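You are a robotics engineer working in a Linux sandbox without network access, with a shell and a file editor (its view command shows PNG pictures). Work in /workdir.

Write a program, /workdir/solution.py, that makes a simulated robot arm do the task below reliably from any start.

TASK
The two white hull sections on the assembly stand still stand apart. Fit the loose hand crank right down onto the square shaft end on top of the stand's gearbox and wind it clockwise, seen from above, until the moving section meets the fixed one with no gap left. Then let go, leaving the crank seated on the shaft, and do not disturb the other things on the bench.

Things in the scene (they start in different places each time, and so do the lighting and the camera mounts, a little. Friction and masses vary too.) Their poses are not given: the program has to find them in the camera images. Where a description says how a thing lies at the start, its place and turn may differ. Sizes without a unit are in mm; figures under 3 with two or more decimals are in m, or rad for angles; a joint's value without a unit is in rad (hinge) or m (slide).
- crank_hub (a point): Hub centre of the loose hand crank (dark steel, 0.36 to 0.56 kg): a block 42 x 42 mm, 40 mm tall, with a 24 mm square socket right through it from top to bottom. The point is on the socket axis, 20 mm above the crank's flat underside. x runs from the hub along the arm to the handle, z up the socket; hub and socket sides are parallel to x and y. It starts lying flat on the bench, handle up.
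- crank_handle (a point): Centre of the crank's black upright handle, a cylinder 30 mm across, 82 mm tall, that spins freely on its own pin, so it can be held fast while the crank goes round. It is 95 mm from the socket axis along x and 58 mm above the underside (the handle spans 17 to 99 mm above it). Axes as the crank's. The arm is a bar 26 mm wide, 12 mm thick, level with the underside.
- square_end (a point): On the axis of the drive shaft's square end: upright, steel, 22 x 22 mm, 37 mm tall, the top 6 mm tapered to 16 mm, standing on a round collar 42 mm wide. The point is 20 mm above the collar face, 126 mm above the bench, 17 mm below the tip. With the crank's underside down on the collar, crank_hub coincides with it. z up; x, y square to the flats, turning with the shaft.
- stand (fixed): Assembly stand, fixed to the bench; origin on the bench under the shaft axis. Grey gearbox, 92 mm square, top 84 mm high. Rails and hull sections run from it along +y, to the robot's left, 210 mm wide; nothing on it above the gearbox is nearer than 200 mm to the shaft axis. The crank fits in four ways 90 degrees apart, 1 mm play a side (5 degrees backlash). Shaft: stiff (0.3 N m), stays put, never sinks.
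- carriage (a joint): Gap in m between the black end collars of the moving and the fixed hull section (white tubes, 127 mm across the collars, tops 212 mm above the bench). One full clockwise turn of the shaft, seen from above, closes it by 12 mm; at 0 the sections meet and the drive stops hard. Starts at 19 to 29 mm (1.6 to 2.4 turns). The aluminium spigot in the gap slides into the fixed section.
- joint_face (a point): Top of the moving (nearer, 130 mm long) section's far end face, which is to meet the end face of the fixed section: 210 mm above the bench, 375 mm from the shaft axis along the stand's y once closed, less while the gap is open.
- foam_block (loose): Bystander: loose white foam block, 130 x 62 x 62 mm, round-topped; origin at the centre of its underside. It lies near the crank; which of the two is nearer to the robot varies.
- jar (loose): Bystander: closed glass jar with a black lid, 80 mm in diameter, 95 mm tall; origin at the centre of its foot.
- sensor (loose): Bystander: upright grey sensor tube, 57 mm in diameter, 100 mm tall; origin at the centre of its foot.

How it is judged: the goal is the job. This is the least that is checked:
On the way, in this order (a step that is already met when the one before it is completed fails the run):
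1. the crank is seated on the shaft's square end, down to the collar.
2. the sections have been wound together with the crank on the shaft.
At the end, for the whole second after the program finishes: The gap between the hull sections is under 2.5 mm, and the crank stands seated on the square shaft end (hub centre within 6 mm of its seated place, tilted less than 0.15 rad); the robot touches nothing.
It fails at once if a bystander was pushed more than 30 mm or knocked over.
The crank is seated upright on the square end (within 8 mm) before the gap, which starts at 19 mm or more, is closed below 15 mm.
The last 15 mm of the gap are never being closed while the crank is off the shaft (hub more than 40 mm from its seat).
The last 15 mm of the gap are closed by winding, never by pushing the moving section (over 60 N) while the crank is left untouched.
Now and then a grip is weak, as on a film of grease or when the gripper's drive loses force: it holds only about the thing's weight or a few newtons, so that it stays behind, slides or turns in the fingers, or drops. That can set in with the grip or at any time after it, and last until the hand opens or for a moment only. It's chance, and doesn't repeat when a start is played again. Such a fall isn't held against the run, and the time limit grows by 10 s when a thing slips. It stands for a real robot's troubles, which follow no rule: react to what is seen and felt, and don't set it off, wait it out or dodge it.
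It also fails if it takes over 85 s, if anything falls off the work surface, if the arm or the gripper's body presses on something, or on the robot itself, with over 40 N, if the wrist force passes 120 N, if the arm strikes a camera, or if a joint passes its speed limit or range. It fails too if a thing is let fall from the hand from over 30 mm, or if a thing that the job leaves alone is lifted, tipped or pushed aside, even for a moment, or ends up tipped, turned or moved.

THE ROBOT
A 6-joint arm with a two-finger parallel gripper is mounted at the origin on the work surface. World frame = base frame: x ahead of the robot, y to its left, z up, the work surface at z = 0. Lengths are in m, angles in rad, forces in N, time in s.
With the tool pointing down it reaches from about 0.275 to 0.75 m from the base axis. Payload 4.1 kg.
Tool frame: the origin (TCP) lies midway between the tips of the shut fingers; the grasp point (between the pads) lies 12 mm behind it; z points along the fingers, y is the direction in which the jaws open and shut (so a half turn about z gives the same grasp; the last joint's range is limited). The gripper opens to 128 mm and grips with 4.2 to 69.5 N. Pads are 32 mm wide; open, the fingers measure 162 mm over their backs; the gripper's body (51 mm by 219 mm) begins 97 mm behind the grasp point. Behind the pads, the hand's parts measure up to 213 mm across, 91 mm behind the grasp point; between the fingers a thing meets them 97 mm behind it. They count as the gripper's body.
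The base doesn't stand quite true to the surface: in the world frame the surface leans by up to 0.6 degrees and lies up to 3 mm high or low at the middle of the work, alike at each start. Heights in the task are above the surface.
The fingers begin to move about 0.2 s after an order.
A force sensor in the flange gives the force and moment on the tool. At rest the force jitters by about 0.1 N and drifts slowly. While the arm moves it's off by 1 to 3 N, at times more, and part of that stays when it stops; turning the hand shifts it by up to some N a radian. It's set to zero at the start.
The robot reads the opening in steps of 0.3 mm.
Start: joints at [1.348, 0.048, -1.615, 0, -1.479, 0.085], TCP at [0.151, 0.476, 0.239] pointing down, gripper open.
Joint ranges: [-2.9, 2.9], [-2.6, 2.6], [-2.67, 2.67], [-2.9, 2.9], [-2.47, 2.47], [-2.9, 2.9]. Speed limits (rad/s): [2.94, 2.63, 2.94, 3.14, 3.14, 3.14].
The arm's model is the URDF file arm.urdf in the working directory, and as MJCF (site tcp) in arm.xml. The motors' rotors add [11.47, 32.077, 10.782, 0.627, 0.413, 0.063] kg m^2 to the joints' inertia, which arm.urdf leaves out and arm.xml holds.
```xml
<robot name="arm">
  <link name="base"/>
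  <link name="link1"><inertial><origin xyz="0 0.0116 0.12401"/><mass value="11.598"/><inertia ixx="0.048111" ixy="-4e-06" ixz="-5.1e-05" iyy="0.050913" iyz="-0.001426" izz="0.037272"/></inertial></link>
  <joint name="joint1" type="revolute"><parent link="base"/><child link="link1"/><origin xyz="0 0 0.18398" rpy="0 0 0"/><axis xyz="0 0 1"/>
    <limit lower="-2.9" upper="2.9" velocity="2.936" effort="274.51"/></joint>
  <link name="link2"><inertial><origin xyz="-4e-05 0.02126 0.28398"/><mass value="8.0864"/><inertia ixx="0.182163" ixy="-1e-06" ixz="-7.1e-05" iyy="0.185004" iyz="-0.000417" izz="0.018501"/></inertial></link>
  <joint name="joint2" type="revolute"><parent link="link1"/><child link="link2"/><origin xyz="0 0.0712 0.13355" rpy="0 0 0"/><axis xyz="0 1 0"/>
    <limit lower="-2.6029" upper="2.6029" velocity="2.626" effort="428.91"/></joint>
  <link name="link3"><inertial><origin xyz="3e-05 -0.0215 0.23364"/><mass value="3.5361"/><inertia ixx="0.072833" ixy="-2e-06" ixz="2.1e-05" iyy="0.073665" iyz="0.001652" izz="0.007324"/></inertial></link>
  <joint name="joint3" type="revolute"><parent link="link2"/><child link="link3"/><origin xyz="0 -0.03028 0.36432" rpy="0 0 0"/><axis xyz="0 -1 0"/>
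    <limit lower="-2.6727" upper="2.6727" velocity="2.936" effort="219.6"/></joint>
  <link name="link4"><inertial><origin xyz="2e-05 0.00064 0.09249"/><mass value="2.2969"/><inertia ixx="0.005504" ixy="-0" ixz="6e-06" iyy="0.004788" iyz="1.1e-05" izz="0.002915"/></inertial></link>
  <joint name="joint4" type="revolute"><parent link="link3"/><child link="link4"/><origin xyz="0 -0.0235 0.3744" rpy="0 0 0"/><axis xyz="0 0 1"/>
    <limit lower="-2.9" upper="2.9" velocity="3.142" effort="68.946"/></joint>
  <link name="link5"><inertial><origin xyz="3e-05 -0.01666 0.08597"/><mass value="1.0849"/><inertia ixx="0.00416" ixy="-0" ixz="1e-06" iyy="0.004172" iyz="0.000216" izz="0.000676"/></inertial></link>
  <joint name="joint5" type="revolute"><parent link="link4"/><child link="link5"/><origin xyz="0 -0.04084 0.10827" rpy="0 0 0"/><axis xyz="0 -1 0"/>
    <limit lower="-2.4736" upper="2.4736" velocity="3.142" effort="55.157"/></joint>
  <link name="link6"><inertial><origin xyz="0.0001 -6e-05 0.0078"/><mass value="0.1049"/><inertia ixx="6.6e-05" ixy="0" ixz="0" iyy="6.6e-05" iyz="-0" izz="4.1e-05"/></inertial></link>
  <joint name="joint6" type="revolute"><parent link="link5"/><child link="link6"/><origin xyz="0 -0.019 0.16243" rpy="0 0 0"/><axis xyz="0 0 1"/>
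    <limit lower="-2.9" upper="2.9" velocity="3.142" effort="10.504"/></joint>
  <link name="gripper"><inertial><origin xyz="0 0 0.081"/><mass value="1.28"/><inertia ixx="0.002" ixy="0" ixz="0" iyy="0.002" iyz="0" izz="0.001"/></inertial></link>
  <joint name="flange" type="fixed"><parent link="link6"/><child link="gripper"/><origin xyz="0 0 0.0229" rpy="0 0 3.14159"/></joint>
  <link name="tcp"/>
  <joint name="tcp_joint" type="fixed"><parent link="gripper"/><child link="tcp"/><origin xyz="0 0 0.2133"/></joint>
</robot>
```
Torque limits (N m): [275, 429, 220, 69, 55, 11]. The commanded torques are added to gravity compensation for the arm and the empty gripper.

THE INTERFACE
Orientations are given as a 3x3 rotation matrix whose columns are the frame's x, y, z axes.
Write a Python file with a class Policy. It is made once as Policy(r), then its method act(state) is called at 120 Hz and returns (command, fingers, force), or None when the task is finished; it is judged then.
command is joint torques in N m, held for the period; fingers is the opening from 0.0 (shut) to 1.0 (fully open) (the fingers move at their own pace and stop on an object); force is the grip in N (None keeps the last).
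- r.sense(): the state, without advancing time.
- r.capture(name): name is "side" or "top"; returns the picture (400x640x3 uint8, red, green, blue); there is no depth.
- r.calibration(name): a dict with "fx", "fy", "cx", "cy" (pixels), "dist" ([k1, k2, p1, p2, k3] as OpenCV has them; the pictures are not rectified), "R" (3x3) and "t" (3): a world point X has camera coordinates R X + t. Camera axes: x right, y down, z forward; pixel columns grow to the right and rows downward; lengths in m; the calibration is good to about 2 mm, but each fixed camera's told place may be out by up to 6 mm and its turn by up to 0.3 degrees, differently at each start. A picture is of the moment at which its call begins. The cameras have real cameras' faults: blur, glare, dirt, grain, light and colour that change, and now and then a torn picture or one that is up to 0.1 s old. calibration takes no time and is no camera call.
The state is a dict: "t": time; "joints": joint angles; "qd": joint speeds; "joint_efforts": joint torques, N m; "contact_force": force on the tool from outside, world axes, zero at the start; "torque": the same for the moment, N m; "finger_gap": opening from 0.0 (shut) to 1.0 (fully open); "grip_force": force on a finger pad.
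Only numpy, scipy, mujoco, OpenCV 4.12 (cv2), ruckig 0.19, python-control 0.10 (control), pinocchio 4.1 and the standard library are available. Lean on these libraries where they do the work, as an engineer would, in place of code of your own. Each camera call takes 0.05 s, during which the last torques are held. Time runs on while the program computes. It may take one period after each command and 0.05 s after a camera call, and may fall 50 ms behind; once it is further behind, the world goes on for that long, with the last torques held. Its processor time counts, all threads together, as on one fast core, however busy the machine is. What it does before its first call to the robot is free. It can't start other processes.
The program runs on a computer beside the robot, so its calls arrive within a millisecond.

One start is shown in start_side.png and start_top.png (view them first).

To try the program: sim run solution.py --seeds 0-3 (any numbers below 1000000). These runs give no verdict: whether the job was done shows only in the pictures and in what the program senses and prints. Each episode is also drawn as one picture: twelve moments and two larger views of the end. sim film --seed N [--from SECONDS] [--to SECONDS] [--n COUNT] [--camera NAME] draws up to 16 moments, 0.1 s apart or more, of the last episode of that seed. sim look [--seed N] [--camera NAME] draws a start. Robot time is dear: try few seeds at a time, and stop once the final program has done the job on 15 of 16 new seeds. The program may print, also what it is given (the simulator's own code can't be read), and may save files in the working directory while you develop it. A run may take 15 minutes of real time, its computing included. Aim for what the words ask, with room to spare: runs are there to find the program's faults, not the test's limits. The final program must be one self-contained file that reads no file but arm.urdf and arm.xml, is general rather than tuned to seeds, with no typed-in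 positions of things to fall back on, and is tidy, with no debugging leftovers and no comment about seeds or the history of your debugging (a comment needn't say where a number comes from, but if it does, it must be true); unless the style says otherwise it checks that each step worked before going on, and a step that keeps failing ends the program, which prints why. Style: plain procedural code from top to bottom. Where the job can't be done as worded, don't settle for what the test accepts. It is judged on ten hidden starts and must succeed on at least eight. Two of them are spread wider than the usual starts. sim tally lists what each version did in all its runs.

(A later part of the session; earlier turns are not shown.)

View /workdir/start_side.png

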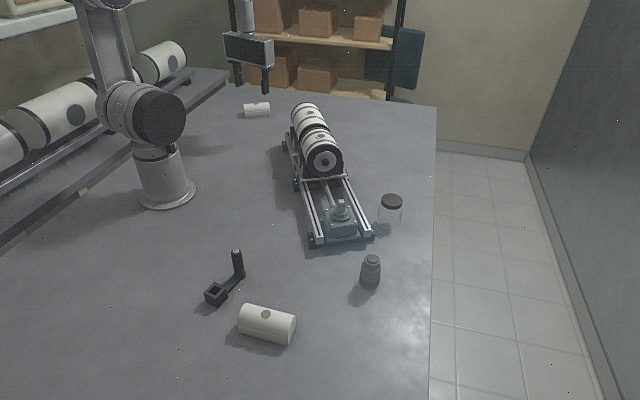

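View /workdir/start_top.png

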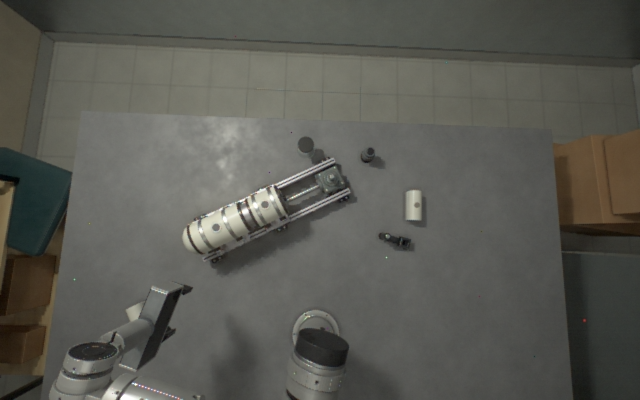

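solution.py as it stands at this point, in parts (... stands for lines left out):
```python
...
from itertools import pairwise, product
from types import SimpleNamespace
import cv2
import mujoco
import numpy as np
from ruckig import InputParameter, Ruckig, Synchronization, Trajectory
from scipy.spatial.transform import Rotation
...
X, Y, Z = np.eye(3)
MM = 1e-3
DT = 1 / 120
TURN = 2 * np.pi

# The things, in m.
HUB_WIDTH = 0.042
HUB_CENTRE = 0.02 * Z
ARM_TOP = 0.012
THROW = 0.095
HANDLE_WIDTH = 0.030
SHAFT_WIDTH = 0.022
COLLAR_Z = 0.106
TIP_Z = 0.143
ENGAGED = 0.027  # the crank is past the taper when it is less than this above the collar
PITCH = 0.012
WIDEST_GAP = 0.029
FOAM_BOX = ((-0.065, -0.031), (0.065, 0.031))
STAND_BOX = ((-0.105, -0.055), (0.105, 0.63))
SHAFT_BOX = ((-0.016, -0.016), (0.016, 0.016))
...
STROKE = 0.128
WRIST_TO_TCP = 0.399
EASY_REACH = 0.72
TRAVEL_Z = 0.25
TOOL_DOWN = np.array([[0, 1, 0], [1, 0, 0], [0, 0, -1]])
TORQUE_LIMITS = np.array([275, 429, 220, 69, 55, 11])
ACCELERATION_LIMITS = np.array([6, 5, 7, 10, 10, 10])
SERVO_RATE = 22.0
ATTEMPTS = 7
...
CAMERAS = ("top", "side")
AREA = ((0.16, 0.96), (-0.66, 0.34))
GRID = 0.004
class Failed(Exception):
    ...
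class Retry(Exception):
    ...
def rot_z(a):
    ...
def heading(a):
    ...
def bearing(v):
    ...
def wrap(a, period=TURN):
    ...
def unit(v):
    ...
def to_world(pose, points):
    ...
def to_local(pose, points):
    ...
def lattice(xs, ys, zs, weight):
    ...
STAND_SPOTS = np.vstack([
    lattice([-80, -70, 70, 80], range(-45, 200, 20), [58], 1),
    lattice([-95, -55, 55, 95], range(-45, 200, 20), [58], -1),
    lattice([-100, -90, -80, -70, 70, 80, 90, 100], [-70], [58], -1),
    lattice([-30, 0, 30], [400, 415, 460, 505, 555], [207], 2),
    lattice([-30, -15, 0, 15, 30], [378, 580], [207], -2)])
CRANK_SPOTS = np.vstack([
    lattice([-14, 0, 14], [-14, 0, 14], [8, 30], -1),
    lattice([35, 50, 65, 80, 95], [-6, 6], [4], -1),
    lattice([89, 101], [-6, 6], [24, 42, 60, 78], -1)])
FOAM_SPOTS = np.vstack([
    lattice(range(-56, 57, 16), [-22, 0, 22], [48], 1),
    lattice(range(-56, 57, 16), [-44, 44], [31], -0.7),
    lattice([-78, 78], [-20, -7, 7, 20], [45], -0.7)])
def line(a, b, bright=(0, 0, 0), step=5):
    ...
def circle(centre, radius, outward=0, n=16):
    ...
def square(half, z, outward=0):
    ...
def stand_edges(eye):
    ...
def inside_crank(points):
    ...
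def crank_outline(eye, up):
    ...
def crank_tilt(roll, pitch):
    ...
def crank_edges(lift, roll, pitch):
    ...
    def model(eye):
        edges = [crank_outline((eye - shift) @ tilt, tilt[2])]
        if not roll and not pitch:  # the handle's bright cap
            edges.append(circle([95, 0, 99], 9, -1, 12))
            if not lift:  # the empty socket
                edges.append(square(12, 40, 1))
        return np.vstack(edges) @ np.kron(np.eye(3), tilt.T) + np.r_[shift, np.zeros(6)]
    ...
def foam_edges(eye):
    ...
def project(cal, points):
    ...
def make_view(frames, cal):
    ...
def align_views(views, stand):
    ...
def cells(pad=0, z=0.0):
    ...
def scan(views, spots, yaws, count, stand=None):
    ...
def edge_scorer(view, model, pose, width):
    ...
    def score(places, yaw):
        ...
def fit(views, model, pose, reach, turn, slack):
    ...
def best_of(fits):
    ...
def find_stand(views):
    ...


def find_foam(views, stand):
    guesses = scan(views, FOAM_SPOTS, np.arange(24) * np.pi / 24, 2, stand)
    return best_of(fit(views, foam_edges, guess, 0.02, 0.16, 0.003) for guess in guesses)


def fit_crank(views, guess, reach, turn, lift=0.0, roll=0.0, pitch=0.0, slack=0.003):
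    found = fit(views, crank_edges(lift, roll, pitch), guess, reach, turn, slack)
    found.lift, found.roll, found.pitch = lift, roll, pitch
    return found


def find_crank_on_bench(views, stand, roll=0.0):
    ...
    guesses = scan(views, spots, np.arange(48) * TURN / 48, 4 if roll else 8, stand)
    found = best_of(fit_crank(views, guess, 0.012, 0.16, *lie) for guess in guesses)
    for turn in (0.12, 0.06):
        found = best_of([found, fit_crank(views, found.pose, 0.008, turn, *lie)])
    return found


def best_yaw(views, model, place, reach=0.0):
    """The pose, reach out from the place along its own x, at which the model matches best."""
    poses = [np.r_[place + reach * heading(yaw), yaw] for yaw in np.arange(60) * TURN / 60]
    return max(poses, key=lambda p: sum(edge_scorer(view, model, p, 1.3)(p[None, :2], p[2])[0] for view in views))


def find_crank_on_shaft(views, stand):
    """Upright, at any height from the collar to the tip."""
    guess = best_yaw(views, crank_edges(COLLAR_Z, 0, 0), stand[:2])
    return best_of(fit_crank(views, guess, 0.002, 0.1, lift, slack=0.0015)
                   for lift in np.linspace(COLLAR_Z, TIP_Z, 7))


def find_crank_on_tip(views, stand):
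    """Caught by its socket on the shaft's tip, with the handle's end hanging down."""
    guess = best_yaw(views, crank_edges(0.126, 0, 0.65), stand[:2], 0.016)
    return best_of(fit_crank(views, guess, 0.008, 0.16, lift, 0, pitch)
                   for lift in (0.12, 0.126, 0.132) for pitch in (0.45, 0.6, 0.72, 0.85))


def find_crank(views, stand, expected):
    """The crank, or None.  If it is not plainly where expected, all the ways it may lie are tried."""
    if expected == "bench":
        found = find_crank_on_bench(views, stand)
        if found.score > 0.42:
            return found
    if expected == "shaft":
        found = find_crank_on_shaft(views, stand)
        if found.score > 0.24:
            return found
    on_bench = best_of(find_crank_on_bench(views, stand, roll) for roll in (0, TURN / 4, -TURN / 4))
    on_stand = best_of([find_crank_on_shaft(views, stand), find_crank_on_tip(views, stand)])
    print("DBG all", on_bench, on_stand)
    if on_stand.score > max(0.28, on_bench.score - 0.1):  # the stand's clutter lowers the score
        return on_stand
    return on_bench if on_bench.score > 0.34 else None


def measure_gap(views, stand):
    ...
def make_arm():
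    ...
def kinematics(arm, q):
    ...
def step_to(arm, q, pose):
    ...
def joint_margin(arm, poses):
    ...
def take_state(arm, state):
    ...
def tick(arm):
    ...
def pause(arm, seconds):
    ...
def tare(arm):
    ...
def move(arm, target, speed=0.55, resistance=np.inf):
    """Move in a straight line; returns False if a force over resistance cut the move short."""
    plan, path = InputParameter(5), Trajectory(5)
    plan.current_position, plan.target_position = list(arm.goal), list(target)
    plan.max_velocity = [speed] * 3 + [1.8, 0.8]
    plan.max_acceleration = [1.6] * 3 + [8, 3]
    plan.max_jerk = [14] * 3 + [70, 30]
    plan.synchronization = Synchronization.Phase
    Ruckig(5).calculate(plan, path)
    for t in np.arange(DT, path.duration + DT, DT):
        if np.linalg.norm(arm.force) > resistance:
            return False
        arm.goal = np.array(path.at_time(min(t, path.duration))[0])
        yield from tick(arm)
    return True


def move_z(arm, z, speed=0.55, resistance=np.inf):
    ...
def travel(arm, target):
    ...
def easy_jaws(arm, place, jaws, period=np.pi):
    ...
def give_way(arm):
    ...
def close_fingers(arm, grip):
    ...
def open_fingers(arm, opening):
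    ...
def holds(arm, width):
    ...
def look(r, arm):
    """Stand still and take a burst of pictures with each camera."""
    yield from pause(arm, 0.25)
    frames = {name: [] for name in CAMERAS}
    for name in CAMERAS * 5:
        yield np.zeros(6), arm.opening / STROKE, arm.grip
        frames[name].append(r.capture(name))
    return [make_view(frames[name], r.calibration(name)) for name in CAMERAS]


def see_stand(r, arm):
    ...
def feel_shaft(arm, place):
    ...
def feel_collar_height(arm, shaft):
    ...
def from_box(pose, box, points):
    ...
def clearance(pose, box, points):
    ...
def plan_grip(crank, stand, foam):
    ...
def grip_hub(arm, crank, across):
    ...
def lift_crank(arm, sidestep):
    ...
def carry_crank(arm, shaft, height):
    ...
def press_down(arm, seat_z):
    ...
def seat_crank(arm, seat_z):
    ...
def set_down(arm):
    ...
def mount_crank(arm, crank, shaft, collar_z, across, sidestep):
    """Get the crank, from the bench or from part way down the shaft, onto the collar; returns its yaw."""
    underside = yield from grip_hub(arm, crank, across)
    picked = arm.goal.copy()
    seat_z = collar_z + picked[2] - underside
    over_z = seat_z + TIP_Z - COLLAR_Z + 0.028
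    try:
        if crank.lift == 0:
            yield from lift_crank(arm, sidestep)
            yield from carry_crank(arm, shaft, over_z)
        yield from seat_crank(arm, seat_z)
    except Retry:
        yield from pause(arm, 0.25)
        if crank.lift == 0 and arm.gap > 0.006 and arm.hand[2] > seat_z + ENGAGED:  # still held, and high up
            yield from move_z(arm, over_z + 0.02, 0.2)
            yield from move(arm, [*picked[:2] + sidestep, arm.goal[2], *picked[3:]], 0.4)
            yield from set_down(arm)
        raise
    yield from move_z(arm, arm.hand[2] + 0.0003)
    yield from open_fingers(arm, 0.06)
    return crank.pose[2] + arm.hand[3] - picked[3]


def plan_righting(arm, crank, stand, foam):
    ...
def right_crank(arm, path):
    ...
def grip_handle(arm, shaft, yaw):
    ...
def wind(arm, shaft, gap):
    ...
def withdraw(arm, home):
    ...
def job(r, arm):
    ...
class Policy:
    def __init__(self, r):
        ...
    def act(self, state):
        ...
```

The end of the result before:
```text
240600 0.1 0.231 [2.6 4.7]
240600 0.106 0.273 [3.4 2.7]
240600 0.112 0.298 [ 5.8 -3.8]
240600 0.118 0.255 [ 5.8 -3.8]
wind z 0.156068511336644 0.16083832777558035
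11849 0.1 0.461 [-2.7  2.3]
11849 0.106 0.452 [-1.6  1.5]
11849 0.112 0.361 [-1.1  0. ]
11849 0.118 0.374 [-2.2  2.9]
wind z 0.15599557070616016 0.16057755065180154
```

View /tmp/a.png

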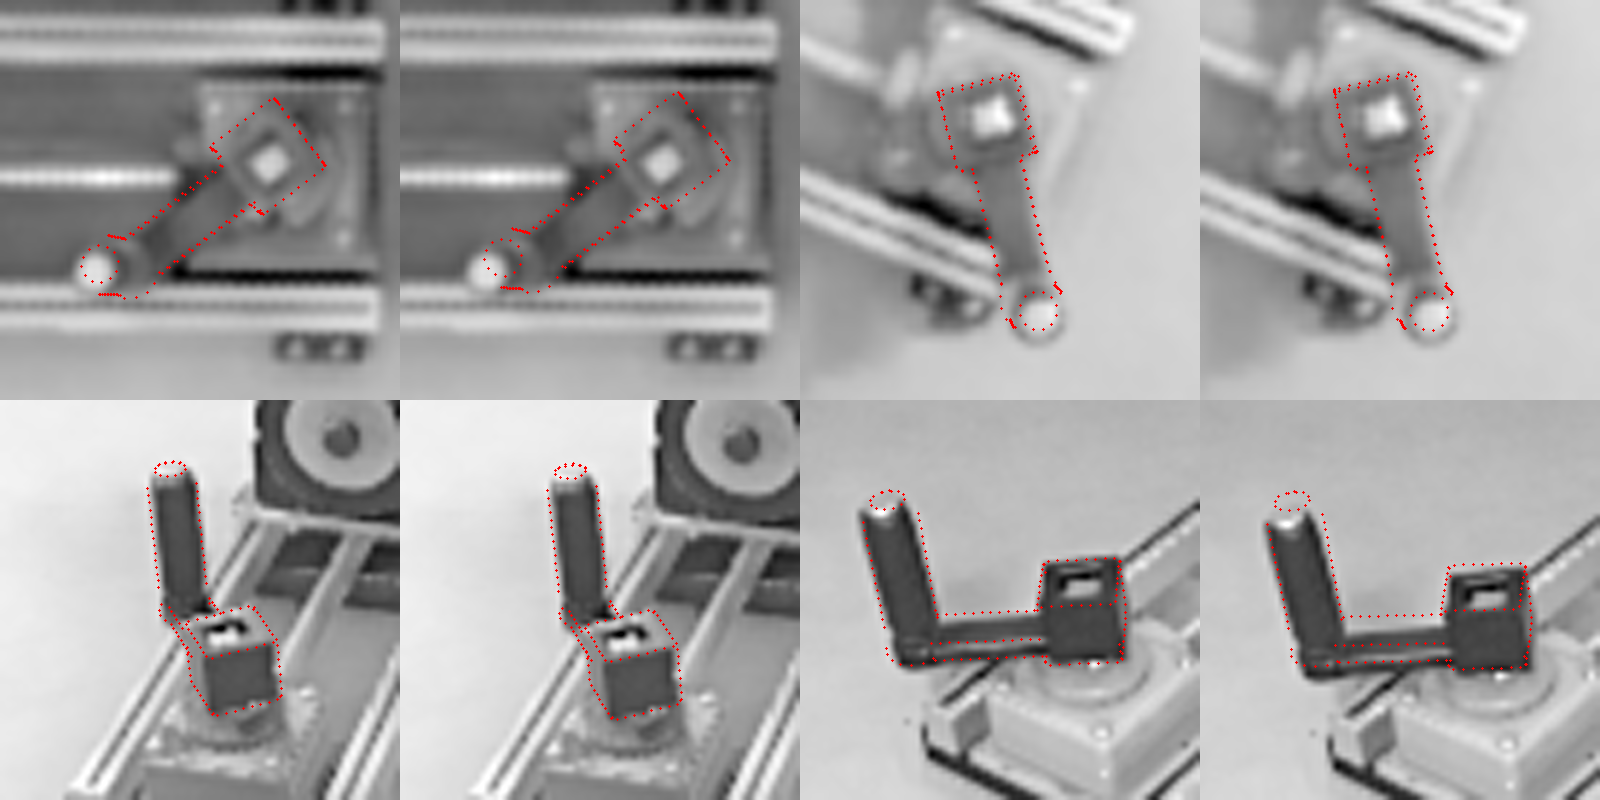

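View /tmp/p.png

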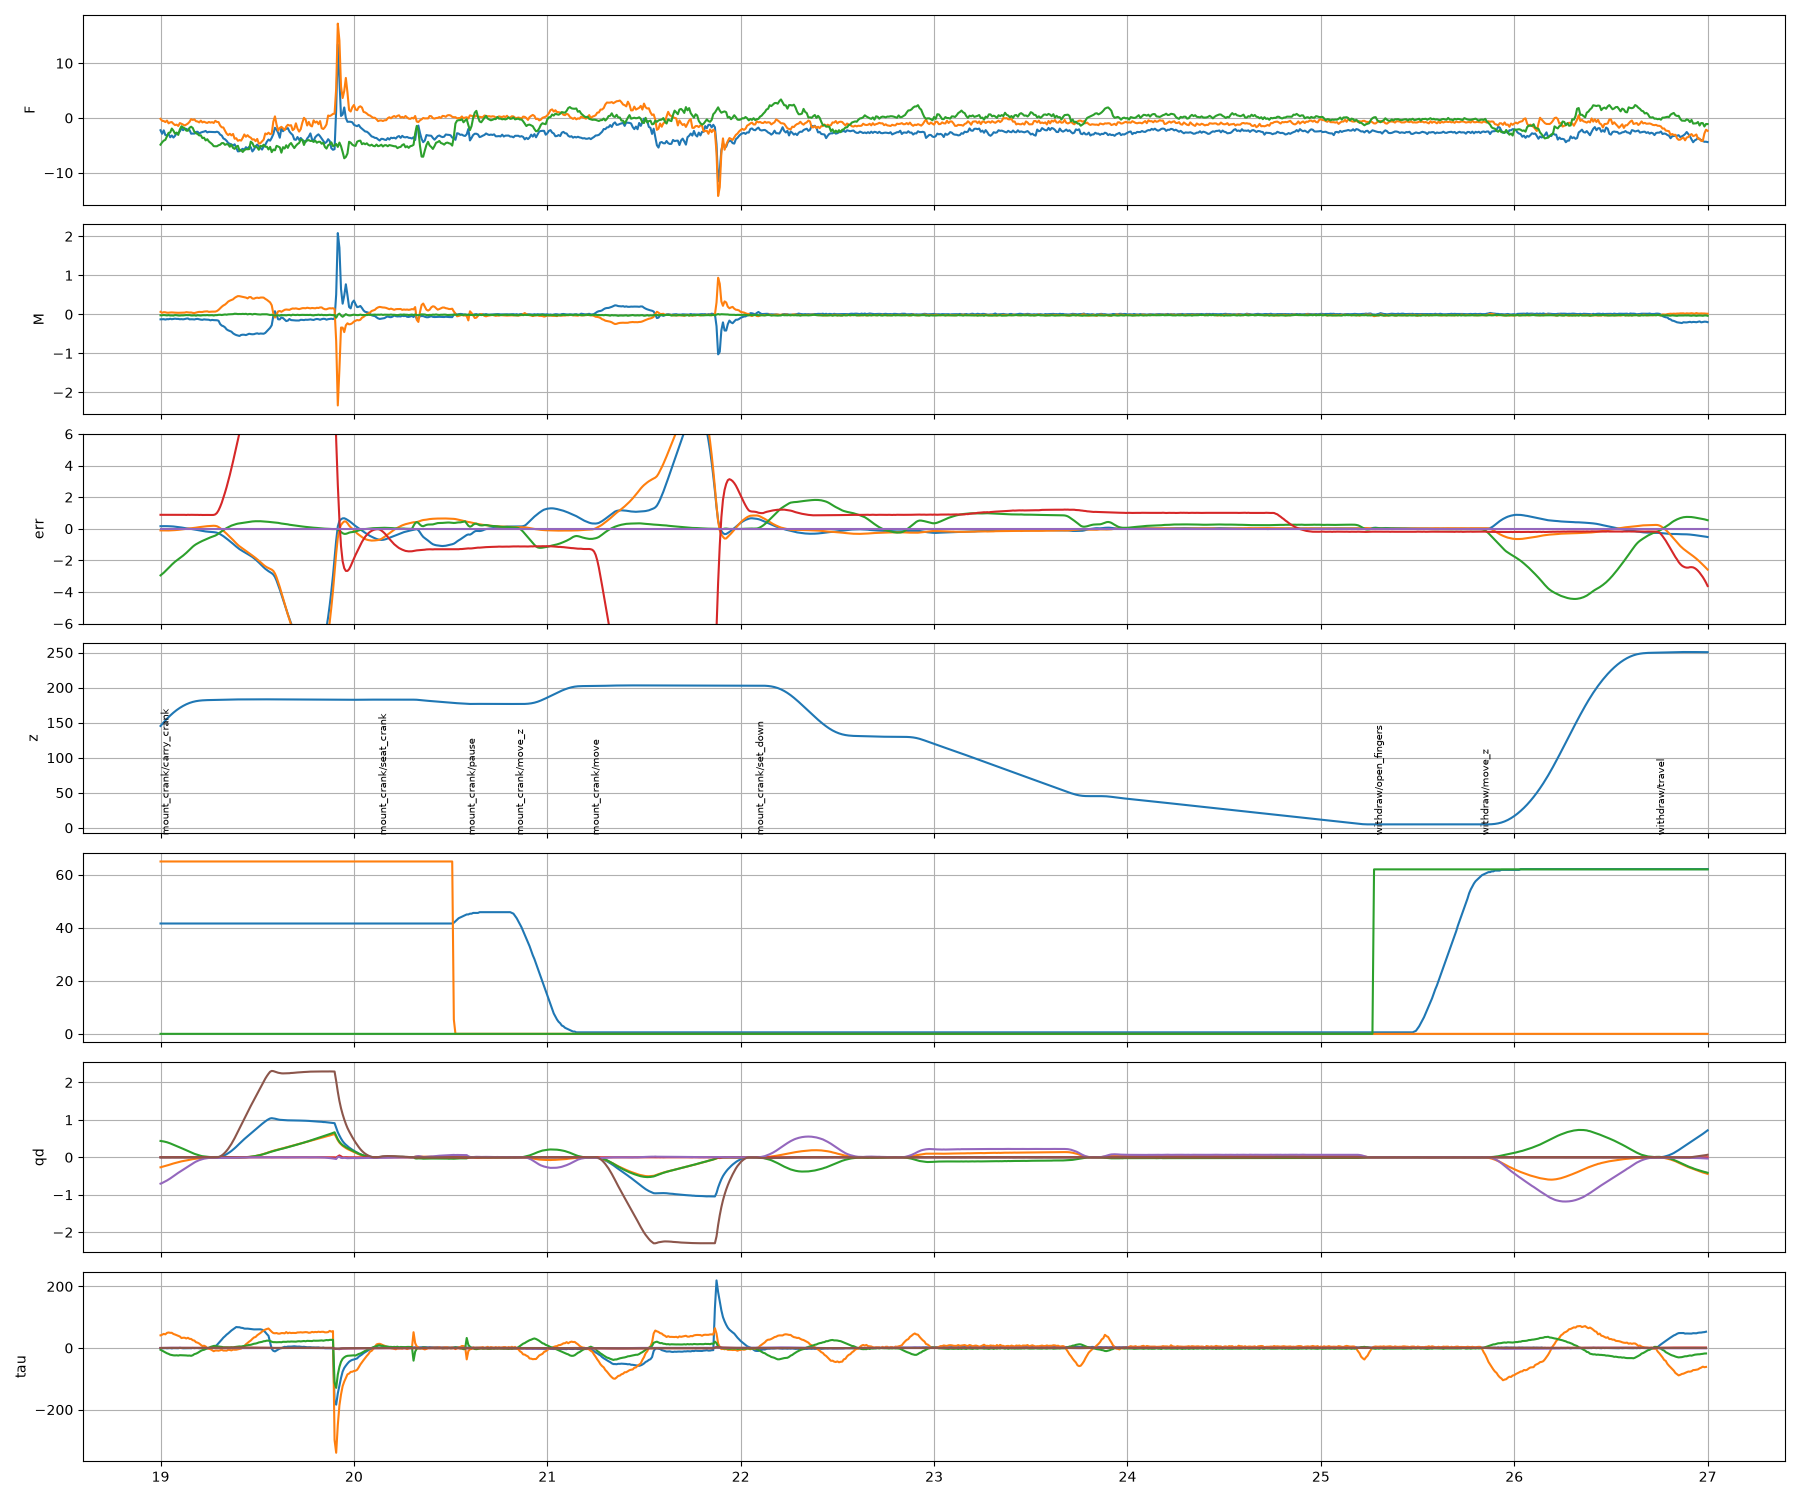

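```bash
cd /workdir; python - <<'E'
s=open('solution.py').read()
def rep(a,b):
    global s
    assert s.count(a)==1,(s.count(a),a); s=s.replace(a,b)
def between(a,b,new):
    global s
    i=s.index(a); j=s.index(b,i); s=s[:i]+new+s[j:]
rep(", pitch=0.0, slack=0.003):",", pitch=0.0):")
rep("guess, reach, turn, slack)","guess, reach, turn, 0.003)")
rep("if not roll and not pitch:  # the handle's bright cap","if not roll and pitch < 0.1:  # the handle's bright cap")
between("def best_yaw","def find_crank_on_tip",'''def best_yaw(views, model, place, yaws, reach=0.0):
    """The best match of the model turned about the place, its origin being reach out along its own x."""
    poses = [np.r_[place + reach * heading(yaw), yaw] for yaw in yaws]
    scores = [np.mean([edge_scorer(view, model, p, 1.1)(p[None, :2], p[2]) for view in views]) for p in poses]
    return SimpleNamespace(pose=poses[np.argmax(scores)], score=max(scores))


def find_crank_on_shaft(views, stand):
    """Upright but for the droop that the socket's play allows, at any height from the collar to the tip."""
    yaw = best_yaw(views, crank_edges(COLLAR_Z, 0, DROOP), stand[:2], np.arange(0, TURN, 0.08)).pose[2]
    fits = []
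    for lift in np.linspace(COLLAR_Z, TIP_Z, 7):
        found = best_yaw(views, crank_edges(lift, 0, DROOP), stand[:2], yaw + 0.025 * np.arange(-4, 5))
        fits.append(SimpleNamespace(pose=found.pose, score=found.score, lift=lift, roll=0.0, pitch=0.0))
    return best_of(fits)


''')
rep("stand[:2], 0.016)","stand[:2], np.arange(0, TURN, 0.1), 0.016).pose")
rep("THROW = 0.095\n","THROW = 0.095\nDROOP = 0.04  # rad\n")
rep("    plan.synchronization","    plan.minimum_duration = abs(target[3] - bearing(target) - arm.goal[3] + bearing(arm.goal)) / 1.3  # last joint\n    plan.synchronization")
rep('''        yield from pause(arm, 0.25)
        if crank.lift''','''        yield from pause(arm, 0.45)
        if crank.lift''')
open('solution.py','w').write(s)
E
cd dev; sed -i 's/b.places,/getattr(b,"places",[b.pose[:2]]*2),/' e.py;  OMP_NUM_THREADS=1 OPENBLAS_NUM_THREADS=1 python e.py | sort
```

```text
/log_11849.pkl [0.25 0.27 0.22 0.5  0.26] [ 0.438 -0.008  3.385] 0.106 0.0 0.0 4.6
/log_26172.pkl [0.2  0.21 0.18 0.39 0.16] [0.596 0.073 2.64 ] 0.106 0.0 0.0 5.1
/log_79246.pkl [0.26 0.25 0.26 0.46 0.2 ] [0.667 0.014 0.88 ] 0.106 0.0 0.0 6.4
/log_84422.pkl [0.22 0.31 0.21 0.51 0.37] [ 0.596 -0.149  0.375] 0.106 0.0 0.0 6.1
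/log_87874.pkl [0.29 0.27 0.29 0.45 0.4 ] [ 0.503 -0.066  5.04 ] 0.106 0.0 0.0 6.7
0 [0.62 0.35 0.31 0.15 0.18] [ 0.536 -0.306  4.029] 0.0 0.0 0.0 4.8
1 [0.51 0.29 0.24 0.13 0.2 ] [ 0.603 -0.28   3.284] 0.0 0.0 0.0 5.5
10 [0.48 0.22 0.23 0.14 0.16] [ 0.413 -0.43   1.535] 0.0 0.0 0.0 4.8
11 [0.51 0.3  0.31 0.09 0.17] [ 0.398 -0.287  4.73 ] 0.0 0.0 0.0 5.7
12 [0.55 0.27 0.3  0.09 0.12] [ 0.55  -0.291  4.629] 0.0 0.0 0.0 4.8
13 [0.57 0.35 0.36 0.11 0.16] [ 0.591 -0.144  0.078] 0.0 0.0 0.0 4.3
14 [0.57 0.31 0.36 0.11 0.15] [ 0.415 -0.452  1.044] 0.0 0.0 0.0 4.9
15 [0.57 0.28 0.35 0.11 0.18] [ 0.493 -0.28   2.362] 0.0 0.0 0.0 4.4
2 [0.59 0.28 0.31 0.16 0.23] [ 0.343 -0.313  1.065] 0.0 0.0 0.0 6.1
3 [0.63 0.47 0.33 0.16 0.18] [ 0.574 -0.389  3.772] 0.0 0.0 0.0 5.2
4 [0.59 0.29 0.38 0.14 0.19] [ 0.524 -0.307  2.843] 0.0 0.0 0.0 4.9
5 [0.56 0.27 0.27 0.14 0.2 ] [ 0.414 -0.25   1.358] 0.0 0.0 0.0 5.0
6 [0.59 0.28 0.38 0.13 0.21] [ 0.441 -0.308  0.668] 0.0 0.0 0.0 5.0
7 [0.62 0.28 0.33 0.12 0.14] [ 0.579 -0.17   4.346] 0.0 0.0 0.0 5.1
8 [0.66 0.38 0.42 0.09 0.21] [ 0.398 -0.409  0.699] 0.0 0.0 0.0 5.5
9 [0.58 0.33 0.27 0.13 0.14] [ 0.535 -0.205  3.97 ] 0.0 0.0 0.0 5.5
drop_26172.pkl [0.27 0.57 0.3  0.15 0.17] [ 0.513 -0.269  4.353] 0.002 1.5707963267948966 0.07 6.0
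log_118227.pkl [0.23 0.2  0.22 0.4  0.33] [ 0.516 -0.12   2.345] 0.106 0.0 0.0 5.0
log_120579.pkl [0.24 0.22 0.25 0.39 0.23] [ 0.627 -0.161  2.16 ] 0.106 0.0 0.0 5.0
log_150818.pkl [0.24 0.23 0.23 0.43 0.29] [ 0.571 -0.045  3.815] 0.106 0.0 0.0 4.5
log_184151.pkl [0.18 0.2  0.17 0.29 0.16] [0.441 0.116 3.575] 0.106 0.0 0.0 5.3
log_221299.pkl [0.22 0.19 0.2  0.46 0.25] [ 0.678 -0.074  5.625] 0.106 0.0 0.0 5.0
log_240600.pkl [0.22 0.23 0.21 0.28 0.24] [0.465 0.09  2.185] 0.112 0.0 0.0 5.8
log_258747.pkl [0.2  0.21 0.17 0.48 0.34] [ 0.533 -0.152  5.385] 0.106 0.0 0.0 5.8
log_281802.pkl [0.29 0.29 0.25 0.44 0.26] [ 0.446 -0.083  3.6  ] 0.106 0.0 0.0 5.5
rop_118227.pkl [0.22 0.2  0.23 0.3  0.57] [ 0.532 -0.115  0.418] 0.126 0 0.72 5.2
rop_240600.pkl [0.27 0.4  0.27 0.12 0.19] [ 0.572 -0.061  3.388] 0.002 1.5707963267948966 0.07 5.1
```

```bash
cd /workdir; sed -i 's/max(0.28, on_bench.score - 0.1)/max(0.25, on_bench.score - 0.1)/; s/if found.score > 0.24:/if found.score > 0.22:/' solution.py; cp solution.py dev/with_dbg.py; sed -i '/print("DBG/d' solution.py; awk 'length>120' solution.py; sed -n '/^# -* vision/,$p' solution.py | sed -n '/^def find_stand/,$p'
```

```text
def find_stand(views):
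    guesses = scan(views[:1], STAND_SPOTS, np.arange(-0.9, 0.9, 0.025), 2)
    return best_of(fit(views, stand_edges, guess, 0.022, 0.025, 0.02) for guess in guesses)


def find_foam(views, stand):
    guesses = scan(views, FOAM_SPOTS, np.arange(24) * np.pi / 24, 2, stand)
    return best_of(fit(views, foam_edges, guess, 0.02, 0.16, 0.003) for guess in guesses)


def fit_crank(views, guess, reach, turn, lift=0.0, roll=0.0, pitch=0.0):
    found = fit(views, crank_edges(lift, roll, pitch), guess, reach, turn, 0.003)
    found.lift, found.roll, found.pitch = lift, roll, pitch
    return found


def find_crank_on_bench(views, stand, roll=0.0):
    """Upright or, with roll, on its side, where the handle's end hangs a little lower than the hub."""
    lie = (0.002, roll, 0.07) if roll else ()
    spots = CRANK_SPOTS.copy()
    spots[:, :3] = (spots[:, :3] - HUB_CENTRE) @ crank_tilt(roll, 0).T + HUB_CENTRE
    spots[:, 2] = spots[:, 2].round(3)
    guesses = scan(views, spots, np.arange(48) * TURN / 48, 4 if roll else 8, stand)
    found = best_of(fit_crank(views, guess, 0.012, 0.16, *lie) for guess in guesses)
    for turn in (0.12, 0.06):
        found = best_of([found, fit_crank(views, found.pose, 0.008, turn, *lie)])
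    return found


def best_yaw(views, model, place, yaws, reach=0.0):
    """The best match of the model turned about the place, its origin being reach out along its own x."""
    poses = [np.r_[place + reach * heading(yaw), yaw] for yaw in yaws]
    scores = [np.mean([edge_scorer(view, model, p, 1.1)(p[None, :2], p[2]) for view in views]) for p in poses]
    return SimpleNamespace(pose=poses[np.argmax(scores)], score=max(scores))


def find_crank_on_shaft(views, stand):
    """Upright but for the droop that the socket's play allows, at any height from the collar to the tip."""
    yaw = best_yaw(views, crank_edges(COLLAR_Z, 0, DROOP), stand[:2], np.arange(0, TURN, 0.08)).pose[2]
    fits = []
    for lift in np.linspace(COLLAR_Z, TIP_Z, 7):
        found = best_yaw(views, crank_edges(lift, 0, DROOP), stand[:2], yaw + 0.025 * np.arange(-4, 5))
        fits.append(SimpleNamespace(pose=found.pose, score=found.score, lift=lift, roll=0.0, pitch=0.0))
    return best_of(fits)


def find_crank_on_tip(views, stand):
    """Caught by its socket on the shaft's tip, with the handle's end hanging down."""
    guess = best_yaw(views, crank_edges(0.126, 0, 0.65), stand[:2], np.arange(0, TURN, 0.1), 0.016).pose
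    return best_of(fit_crank(views, guess, 0.008, 0.16, lift, 0, pitch)
                   for lift in (0.12, 0.126, 0.132) for pitch in (0.45, 0.6, 0.72, 0.85))


def find_crank(views, stand, expected):
    """The crank, or None.  If it is not plainly where expected, all the ways it may lie are tried."""
    if expected == "bench":
        found = find_crank_on_bench(views, stand)
        if found.score > 0.42:
            return found
    if expected == "shaft":
        found = find_crank_on_shaft(views, stand)
        if found.score > 0.22:
            return found
    on_bench = best_of(find_crank_on_bench(views, stand, roll) for roll in (0, TURN / 4, -TURN / 4))
    on_stand = best_of([find_crank_on_shaft(views, stand), find_crank_on_tip(views, stand)])
    if on_stand.score > max(0.25, on_bench.score - 0.1):  # the stand's clutter lowers the score
        return on_stand
    return on_bench if on_bench.score > 0.34 else None


def measure_gap(views, stand):
    """The dots on top of the two sections are 170.5 mm apart when the sections meet."""
    shifts = []
    for y, travel_mm in ((480, 0), (480 - 170.5, 38)):
        offsets = np.mgrid[-5:5.1:1, -5 - travel_mm:5.1:0.25].reshape(2, -1).T * MM
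        places = stand[:2] + offsets @ rot_z(stand[2])[:2, :2].T
        score = edge_scorer(views[0], lambda eye: circle([0, y, 212], 13, 1, 32), stand, 1.0)
        shifts.append(offsets[score(places, stand[2]).argmax(), 1])
    return shifts[0] - shifts[1]


# ---------------------------------------------------------------- motion
# A hand pose is (x, y, z of the TCP, direction of the jaws, lean of the tool about that direction).

def make_arm():
    """The arm's model, and the state of its servo, gripper and force sensor."""
    model = mujoco.MjModel.from_xml_path("arm.xml")
    model.opt.gravity[:] = 0
    return SimpleNamespace(model=model, data=mujoco.MjData(model), state=None, hand=None, goal=None,
                           q_goal=None, qd_goal=np.zeros(6), qdd_goal=np.zeros(6), integral=np.zeros(6),
                           gap=STROKE, opening=STROKE, grip=20.0,
                           force=np.zeros(3), slow_force=np.zeros(3), force_zero=np.zeros(3))


def kinematics(arm, q):
    """The TCP's position, rotation and Jacobian."""
    arm.data.qpos[:] = q
    mujoco.mj_kinematics(arm.model, arm.data)
    mujoco.mj_comPos(arm.model, arm.data)
    jacobian = np.zeros((6, 6))
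    mujoco.mj_jacSite(arm.model, arm.data, jacobian[:3], jacobian[3:], 0)
    return arm.data.site_xpos[0].copy(), arm.data.site_xmat[0].reshape(3, 3).copy(), jacobian


def step_to(arm, q, pose):
    """One Newton step of inverse kinematics from the joint angles q to the hand pose."""
    position, rotation, jacobian = kinematics(arm, q)
    wanted = Rotation.from_euler("ZX", pose[3:]).as_matrix() @ TOOL_DOWN
    twist = Rotation.from_matrix(wanted @ rotation.T).as_rotvec()
    return np.linalg.solve(jacobian, np.r_[pose[:3] - position, twist])


def joint_margin(arm, poses):
    """How far, in rad, a path from the goal stays from joint limits and a straight elbow or wrist."""
    q, margin = arm.q_goal, np.inf
    for start, end in pairwise([arm.goal, *poses]):
        for pose in np.linspace(start, end, 3 + int(np.abs((end - start) * [25, 25, 25, 6, 12]).max()))[1:]:
            q = q + step_to(arm, q, pose)
            margin = min(margin, *(arm.model.jnt_range[:, 1] - np.abs(q)), -q[2], -q[4])
            if margin < 0:
                return margin
    return margin


def take_state(arm, state):
    position, rotation, _ = kinematics(arm, state["joints"])
    jaws = bearing(rotation[:, 1])
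    if arm.goal is None:
        arm.goal, arm.q_goal = np.r_[position, jaws, 0], np.array(state["joints"])
        arm.q_goal += step_to(arm, arm.q_goal, arm.goal)
    arm.state, arm.gap = state, state["finger_gap"] * STROKE
    arm.hand = np.r_[position, arm.goal[3] + wrap(jaws - arm.goal[3]), arm.goal[4]]
    force = state["contact_force"] - arm.force_zero
    arm.force += 0.5 * (force - arm.force)
    arm.slow_force += 0.12 * (force - arm.slow_force)


def tick(arm):
    """One period of computed-torque servoing to arm.goal."""
    step = step_to(arm, arm.q_goal, arm.goal)
    step *= min(1, 2.3 * DT / max(np.abs(step).max(), 1e-9))
    acceleration = np.clip((step / DT - arm.qd_goal) / DT, -ACCELERATION_LIMITS, ACCELERATION_LIMITS)
    arm.qdd_goal += 0.5 * (acceleration - arm.qdd_goal)
    arm.qd_goal = step / DT
    error = arm.q_goal - arm.state["joints"]
    arm.q_goal = arm.q_goal + step
    arm.integral = np.clip(arm.integral + 5 * error * DT, -0.02, 0.02)
    arm.data.qpos[:], arm.data.qvel[:] = arm.state["joints"], arm.qd_goal
    arm.data.qacc[:] = (arm.qdd_goal + SERVO_RATE ** 2 * (error + arm.integral)
                        + 1.8 * SERVO_RATE * (arm.qd_goal - arm.state["qd"]))
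    mujoco.mj_inverse(arm.model, arm.data)
    yield np.clip(arm.data.qfrc_inverse, -TORQUE_LIMITS, TORQUE_LIMITS), arm.opening / STROKE, arm.grip


def pause(arm, seconds):
    for _ in range(round(seconds / DT)):
        yield from tick(arm)


def tare(arm):
    """Stand still and zero the force; returns the force that was on the hand."""
    yield from pause(arm, 0.1)
    readings = []
    for _ in range(10):
        yield from tick(arm)
        readings.append(arm.state["contact_force"])
    force = np.mean(readings, axis=0) - arm.force_zero
    arm.force_zero, arm.force, arm.slow_force = arm.force_zero + force, np.zeros(3), np.zeros(3)
    return force


def move(arm, target, speed=0.55, resistance=np.inf):
    """Move in a straight line; returns False if a force over resistance cut the move short."""
    plan, path = InputParameter(5), Trajectory(5)
    plan.current_position, plan.target_position = list(arm.goal), list(target)
    plan.max_velocity = [speed] * 3 + [1.8, 0.8]
    plan.max_acceleration = [1.6] * 3 + [8, 3]
    plan.max_jerk = [14] * 3 + [70, 30]
    plan.minimum_duration = abs(target[3] - bearing(target) - arm.goal[3] + bearing(arm.goal)) / 1.3  # last joint
    plan.synchronization = Synchronization.Phase
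    Ruckig(5).calculate(plan, path)
    for t in np.arange(DT, path.duration + DT, DT):
        if np.linalg.norm(arm.force) > resistance:
            return False
        arm.goal = np.array(path.at_time(min(t, path.duration))[0])
        yield from tick(arm)
    return True


def move_z(arm, z, speed=0.55, resistance=np.inf):
    return (yield from move(arm, [*arm.goal[:2], z, *arm.goal[3:]], speed, resistance))


def travel(arm, target):
    """Move across the bench, round the base where a straight line would pass near it."""
    if abs(bearing(target) - bearing(arm.goal)) > 1.7:
        halfway = (arm.goal + target) / 2
        yield from move(arm, [*0.45 * unit(halfway[:2]), *halfway[2:]])
    yield from move(arm, target)


def easy_jaws(arm, place, jaws, period=np.pi):
    """Of the jaw directions a period apart, the one that has the last joint nearest mid-range there."""
    middle = arm.goal[3] + arm.q_goal[5] + bearing(place) - bearing(arm.goal)
    return middle + wrap(jaws - middle, period)


def give_way(arm):
    """Let the goal drift sideways with the force on the hand."""
    push = np.linalg.norm(arm.slow_force[:2])
    if push > 0.7:
        arm.goal[:2] += arm.slow_force[:2] / push * min((push - 0.7) / 400, 0.04) * DT


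def close_fingers(arm, grip):
    """Shut the fingers and let the hand centre itself on the thing between them."""
    arm.opening, arm.grip = 0.0, grip
    history = []
    while len(history) < 2.5 / DT:
        give_way(arm)
        yield from tick(arm)
        history.append(np.r_[arm.gap, arm.goal[:2]])
        if len(history) > 0.5 / DT and np.ptp(history[-20:], axis=0).max() < 0.00035:
            return


def open_fingers(arm, opening):
    arm.opening, arm.grip = opening, max(arm.grip, 15)
    for _ in range(round(1.5 / DT)):
        yield from tick(arm)
        if arm.gap > opening - 0.003:
            return


def holds(arm, width):
    return abs(arm.gap - width) < 0.003


# ---------------------------------------------------------------- the steps of the job

def look(r, arm):
    """Stand still and take a burst of pictures with each camera."""
    yield from pause(arm, 0.25)
    frames = {name: [] for name in CAMERAS}
    for name in CAMERAS * 5:
        yield np.zeros(6), arm.opening / STROKE, arm.grip
        frames[name].append(r.capture(name))
    return [make_view(frames[name], r.calibration(name)) for name in CAMERAS]


def see_stand(r, arm):
    for _ in range(3):
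        views = yield from look(r, arm)
        found = find_stand(views)
        if found.score > 0.3:
            return views, found
    raise Failed("the stand is not to be seen")


def feel_shaft(arm, place):
    """Caliper the square end from three sides; returns its pose, with the yaw of one of its flats."""
    arm.opening = 0.07
    jaws = easy_jaws(arm, place, 0, np.pi / 3)
    yield from move_z(arm, TRAVEL_Z)
    yield from travel(arm, [*place, TRAVEL_Z, jaws - np.pi / 3, 0])
    yield from move_z(arm, TIP_Z + 0.015)
    yield from tare(arm)
    if not (yield from move_z(arm, COLLAR_Z + 0.012, 0.08, 12)):
        raise Failed("the fingers struck something on the way down to the shaft")
    touches = []
    for side in (-1, 0, 1, -1, 0, 1):
        yield from move(arm, [*arm.goal[:3], jaws + side * np.pi / 3, 0])
        yield from tare(arm)
        yield from close_fingers(arm, 15)
        touches.append([*arm.hand[:2], arm.hand[3], arm.gap])
        yield from open_fingers(arm, 0.05)
        if len(touches) >= 3:
            x, y, angles, widths = np.transpose(touches[-3:])
            normals = heading(angles).T
            offsets = np.sum(normals * np.c_[x, y], axis=1)
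            centre = np.linalg.lstsq(normals, offsets)[0]
            yaws = np.radians(np.arange(0, 90, 0.25))
            misfit = SHAFT_WIDTH * np.abs(heading(yaws[:, None] - angles)).sum(axis=0) - widths
            best = misfit.std(axis=1).argmin()
            square_fits = misfit[best].std() < 0.0005 and abs(misfit[best].mean()) < 0.002
            if square_fits and np.abs(normals @ centre - offsets).max() < 0.001:
                return np.r_[centre, yaws[best]]
    raise Failed("the fingers find no 22 mm square where the shaft was seen")


def feel_collar_height(arm, shaft):
    """Touch the shaft's tip with the shut fingers; returns the height of the collar's face."""
    yield from move(arm, [*shaft[:2], TIP_Z + 0.011, *arm.goal[3:]])
    arm.opening = 0.0
    yield from pause(arm, 0.3)
    yield from tare(arm)
    if (yield from move_z(arm, TIP_Z - 0.01, 0.015, 6)):
        raise Failed("the shaft's tip is not to be felt")
    collar_z = arm.hand[2] - (TIP_Z - COLLAR_Z)
    yield from move_z(arm, TIP_Z + 0.03)
    return collar_z


def from_box(pose, box, points):
    """The level vectors from a box, given by two corners in the pose's frame, out to the points."""
    local = to_local(pose, points)[..., :2]
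    return (local - np.clip(local, *box)) @ rot_z(pose[2])[:2, :2].T


def clearance(pose, box, points):
    return np.linalg.norm(from_box(pose, box, points), axis=1).min()


def plan_grip(crank, stand, foam):
    """Jaws along the crank's arm, unless the hand has no room that way and more across it.

    Also returns a sidestep for the lift, away from the foam block if the handle stands close to it.
    """
    fingers = lattice([-47, -30, 30, 47], [-16, 0, 16], [0], 0)[:, :3]
    body = lattice(range(-110, 111, 10), [-26, 0, 26], [0], 0)[:, :3]
    room = []
    for turn in (0, TURN / 4):
        hand = crank.pose + [0, 0, turn]
        room.append(min(clearance(stand, STAND_BOX, to_world(hand, fingers)),
                        clearance(foam, FOAM_BOX, to_world(hand, fingers)),
                        clearance(stand, SHAFT_BOX, to_world(hand, body))))
    across = crank.lift == 0 and room[0] < min(0.006, room[1])
    away = from_box(foam, FOAM_BOX, to_world(crank.pose, THROW * X))
    return across, 0.006 * unit(away) if 0 < np.linalg.norm(away) < 0.03 else np.zeros(2)


def grip_hub(arm, crank, across):
    """Grip the hub; returns the height of the crank's underside.

    That height is found by touch: a fingertip comes down on the crank's arm, or, across, on the bench.
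    """
    arm.opening = 0.06
    floor = 0 if across else ARM_TOP
    jaws = easy_jaws(arm, crank.pose, crank.pose[2] + across * TURN / 4)
    yield from move_z(arm, max(crank.lift + 0.115, arm.goal[2]))
    yield from travel(arm, [*crank.pose[:2], arm.goal[2], jaws, 0])
    yield from move_z(arm, crank.lift + 0.115)
    yield from tare(arm)
    if not (yield from move_z(arm, crank.lift + floor + 0.008, 0.1, 12)):
        raise Retry("the hand struck something on the way down to the hub")
    if (yield from move_z(arm, crank.lift + floor - 0.012, 0.015, 6)):
        raise Retry("the crank is not where it was seen")
    underside = arm.hand[2] - floor
    yield from move_z(arm, underside + ARM_TOP + 0.0015)
    yield from tare(arm)
    yield from close_fingers(arm, 65)
    if not holds(arm, HUB_WIDTH):
        raise Retry("the fingers missed the hub")
    return underside


def lift_crank(arm, sidestep):
    """Raise the crank a little and weigh it; grip afresh if it has stayed behind."""
    picked = arm.goal.copy()
    for _ in range(3):
        yield from move(arm, picked + [*sidestep, 0.012, 0, 0], 0.1)
        weight = -(yield from tare(arm))[2]
        if weight > 2.8 and holds(arm, HUB_WIDTH):
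            return
        print(f"At {arm.state['t']:.1f} s: the hand bears only {weight:.1f} N of the crank; gripping again.")
        if not (yield from move(arm, picked, 0.03, 20)):
            break
        yield from open_fingers(arm, 0.06)
        yield from tare(arm)
        yield from close_fingers(arm, 65)
    raise Retry("the crank did not come up with the hand")


def carry_crank(arm, shaft, height):
    """Bring the crank over the shaft, square to the flats."""
    yield from move_z(arm, height, 0.35)
    if holds(arm, HUB_WIDTH):
        jaws = arm.goal[3] + wrap(shaft[2] - arm.goal[3], TURN / 4)
        yield from move(arm, [*shaft[:2], height, jaws, 0], 0.4)
    if not holds(arm, HUB_WIDTH):
        raise Retry("the crank slipped")


def press_down(arm, seat_z):
    """Press the crank down, giving way sideways and rocking it if it sticks; returns whether it is home."""
    jaws, level, stuck = arm.goal[3], arm.hand[2], 0.0
    while stuck < 1.6:
        if not holds(arm, HUB_WIDTH):
            raise Retry("the crank slipped")
        home = arm.hand[2] < seat_z + 0.002
        if home and stuck > 0.3:
            return True
        if arm.hand[2] < seat_z - 0.006:
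            raise Retry("the crank went down past the shaft")
        if arm.hand[2] < level - 0.0007:
            level, stuck = arm.hand[2], 0.0
        stuck += DT
        rock = 0.14 * np.sin(TURN * (stuck - 0.4) / 1.2) if stuck > 0.4 else arm.goal[3] - jaws
        arm.goal[3] += np.clip(jaws + rock - arm.goal[3], -0.8 * DT, 0.8 * DT)
        arm.goal[2] -= np.clip((24 - arm.force[2]) / 1000, -0.02, 0.024) * DT
        give_way(arm)
        yield from tick(arm)
    return False


def seat_crank(arm, seat_z):
    """Press the crank onto the shaft; if its rim lands on the tip, try to either side along the pads."""
    above = arm.goal.copy()
    for offset in (0, 0.005, -0.005):
        yield from move(arm, above + [*offset * heading(above[3] + TURN / 4), 0, 0, 0], 0.1)
        yield from tare(arm)
        home = yield from press_down(arm, seat_z)
        if home:
            return
        if arm.hand[2] < seat_z + ENGAGED:
            raise Retry("the crank is on the shaft, but it has stuck or has slid in the fingers")
        above[2] = max(arm.hand[2], seat_z + TIP_Z - COLLAR_Z) + 0.008
        yield from move_z(arm, above[2], 0.05)
    raise Retry("the crank would not go onto the shaft")


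def set_down(arm):
    """Lower the crank, however it hangs in the fingers, until it bears on the bench."""
    yield from move_z(arm, 0.13, 0.4)
    yield from tare(arm)
    if (yield from move_z(arm, 0.045, 0.1, 14)):
        yield from move_z(arm, 0.005, 0.03, 14)


def mount_crank(arm, crank, shaft, collar_z, across, sidestep):
    """Get the crank, from the bench or from part way down the shaft, onto the collar; returns its yaw."""
    underside = yield from grip_hub(arm, crank, across)
    picked = arm.goal.copy()
    seat_z = collar_z + picked[2] - underside
    over_z = seat_z + TIP_Z - COLLAR_Z + 0.028
    try:
        if crank.lift == 0:
            yield from lift_crank(arm, sidestep)
            yield from carry_crank(arm, shaft, over_z)
        yield from seat_crank(arm, seat_z)
    except Retry:
        yield from pause(arm, 0.45)
        if crank.lift == 0 and arm.gap > 0.006 and arm.hand[2] > seat_z + ENGAGED:  # still held, and high up
            yield from move_z(arm, over_z + 0.02, 0.2)
            yield from move(arm, [*picked[:2] + sidestep, arm.goal[2], *picked[3:]], 0.4)
            yield from set_down(arm)
        raise
    yield from move_z(arm, arm.hand[2] + 0.0003)
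    yield from open_fingers(arm, 0.06)
    return crank.pose[2] + arm.hand[3] - picked[3]


def plan_righting(arm, crank, stand, foam):
    """Hand poses that take a tilted crank by the hub and stand it up on a clear part of the bench.

    The jaws close along the axis of the tilt, and the tool's lean changes by the tilt.
    """
    tilt, axis = (crank.roll, crank.pose[2]) if crank.roll else (crank.pitch, crank.pose[2] + TURN / 4)
    off_arm = 0.01 * crank_tilt(crank.roll, 0)[:, 2] if crank.roll else 0
    grasp = to_world(crank.pose, HUB_CENTRE + (crank.lift - 0.004) * Z + off_arm)
    footprint = lattice([-110, 0, 110], range(0, 451, 50), [0], 0)[:, :3]
    plans = []
    for share, side, radius, towards in product((0.22, 0.4, 0.12), (1, -1), (0.5, 0.58), (-0.9, -1.15)):
        first_jaws = easy_jaws(arm, grasp, axis + (side < 0) * np.pi, TURN)
        first_lean, last_lean = side * share * tilt, side * (share - 1) * tilt
        spot = radius * heading(towards)
        last_jaws = easy_jaws(arm, spot, towards + (last_lean < 0) * np.pi, TURN)  # leaning away from the stand
        taken = to_world([*spot, towards], footprint * [1, -1, 1])
        if min(clearance(stand, STAND_BOX, taken), clearance(foam, FOAM_BOX, taken)) > 0.04:
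            path = np.array([[*grasp[:2], TRAVEL_Z, first_jaws, 0],
                             [*grasp[:2], grasp[2] + 0.09, first_jaws, first_lean],
                             [*grasp, first_jaws, first_lean],
                             [*grasp[:2], 0.21, first_jaws, 0],
                             [*spot, 0.21, last_jaws, last_lean],
                             [*spot, 0.005, last_jaws, last_lean]])
            plans.append((joint_margin(arm, path), path))
    margin, path = max(plans, key=lambda plan: min(plan[0], 0.4), default=(0, None))
    if margin < 0.1:
        raise Failed("the fallen crank lies where the arm cannot stand it up")
    return path


def right_crank(arm, path):
    over, near, grasp, lifted, upright = path[:5]
    arm.opening = 0.062
    yield from travel(arm, over)
    yield from move(arm, near, 0.3)
    yield from tare(arm)
    if not (yield from move(arm, grasp, 0.1, 15)):
        raise Retry("the hand struck something on the way down to the fallen crank")
    yield from tare(arm)
    yield from close_fingers(arm, 69)
    if not holds(arm, HUB_WIDTH):
        raise Retry("the fingers missed the hub of the fallen crank")
    if not (yield from move_z(arm, grasp[2] + 0.025, 0.05, 35)):
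        raise Retry("the fallen crank is caught fast")
    for pose in (lifted, upright):
        yield from move(arm, pose, 0.4)
        if arm.gap < 0.006:
            raise Retry("the crank slipped")
    yield from set_down(arm)


def grip_handle(arm, shaft, yaw):
    """Grip the handle; the tool leans outwards if the far side of the circle is at the end of the reach."""
    arm.opening = 0.07
    jaws = easy_jaws(arm, shaft, bearing(shaft) + TURN / 4)
    lean = np.arcsin(max(np.hypot(*shaft[:2]) + THROW - EASY_REACH, 0) / WRIST_TO_TCP)
    lean *= np.sign(np.sin(bearing(shaft) - jaws))
    yield from move_z(arm, max(arm.goal[2], COLLAR_Z + 0.12))
    yield from travel(arm, [*shaft[:2] + THROW * heading(yaw), arm.goal[2], jaws, lean])
    yield from tare(arm)
    if not (yield from move_z(arm, COLLAR_Z + 0.05, 0.12, 15)):
        raise Retry("the fingers struck something on the way down to the handle")
    yield from tare(arm)
    yield from close_fingers(arm, 50)
    if not holds(arm, HANDLE_WIDTH):
        raise Retry("the fingers missed the handle")


def wind(arm, shaft, gap):
    """Take the handle round clockwise, slowly at the last, until the drive stops hard."""
    yaw = bearing(arm.goal[:2] - shaft[:2])
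    centre, height = arm.goal[:2] - THROW * heading(yaw), arm.goal[2]
    wound, speed = 0.0, 0.0
    while arm.force[:2] @ heading(yaw + TURN / 4) < 25:
        if not holds(arm, HANDLE_WIDTH):
            raise Retry("the handle slipped from the hand")
        if wound > max(gap, WIDEST_GAP) + PITCH / 2:
            raise Retry("the drive did not come to its stop")
        speed += np.clip((0.15 if wound < gap - 0.002 else 0.05) - speed, -0.3 * DT, 0.3 * DT)
        yaw -= speed * DT / THROW
        wound += speed * DT / THROW / TURN * PITCH
        centre += heading(yaw) * (arm.slow_force[:2] @ heading(yaw)) / 1000 * DT
        arm.goal[:2] = centre + THROW * heading(yaw)
        rising = arm.goal[2] + (arm.slow_force[2] - 4) / 2000 * DT
        arm.goal[2] = np.clip(rising, height - 0.006, height + 0.006)
        yield from tick(arm)
    for _ in range(round(0.5 / DT)):
        give_way(arm)
        yield from tick(arm)


def withdraw(arm, home):
    """Let go, rise straight up and clear the cameras' view."""
    yield from open_fingers(arm, 0.062)
    yield from move_z(arm, TRAVEL_Z)
    if abs(arm.goal[4]) > 0.3:
        yield from move(arm, [*arm.goal[:4], 0])
    yield from travel(arm, home)


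def job(r, arm):
    home = np.r_[arm.goal[:2], TRAVEL_Z, arm.goal[3:]]
    views, stand = yield from see_stand(r, arm)
    shaft, expected, stops = None, "bench", 0
    for _ in range(ATTEMPTS):
        align_views(views, stand)
        crank, gap = find_crank(views, stand.pose, expected), measure_gap(views, stand.pose)
        leeway = 0.008 if expected == "shaft" else 0.004  # more once the seating has been felt
        seated = crank is not None and abs(crank.lift - COLLAR_Z) < leeway
        if seated and stops and gap < 0.002:
            print(f"Done: the drive is at its stop, the gap measures {gap / MM:.1f} mm and the crank is seated.")
            return
        if stops > 1:
            raise Failed("the drive stops hard, but the cameras do not confirm that the job is done")
        try:
            if crank is None:
                raise Retry("the crank is not to be seen on the bench or on the shaft")
            foam = find_foam(views, stand.pose).pose
            if shaft is None:
                shaft = yield from feel_shaft(arm, stand.pose[:2])
                collar_z = yield from feel_collar_height(arm, shaft)
            correction = np.r_[shaft[:2] - stand.pose[:2], 0]
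            crank.pose += correction
            obstacles = stand.pose + correction, foam + correction
            expected = None
            if crank.roll or crank.pitch:
                yield from right_crank(arm, plan_righting(arm, crank, *obstacles))
                expected = "bench"
            else:
                yaw = crank.pose[2]
                if not seated:
                    yaw = yield from mount_crank(arm, crank, shaft, collar_z, *plan_grip(crank, *obstacles))
                expected = "shaft"
                yield from grip_handle(arm, shaft, yaw)
                yield from wind(arm, shaft, gap)
                stops += 1
        except Retry as reason:
            print(f"At {arm.state['t']:.1f} s: {reason}.")
        yield from withdraw(arm, home)
        views = yield from look(r, arm)
    raise Failed(f"the job is not done after {ATTEMPTS} attempts")


class Policy:
    def __init__(self, r):
        self.arm = make_arm()
        self.steps = job(r, self.arm)

    def act(self, state):
        take_state(self.arm, state)
        try:
            return next(self.steps, None)
        except Failed as reason:
            print(f"Stopped at {state['t']:.1f} s: {reason}.")
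            return None
```

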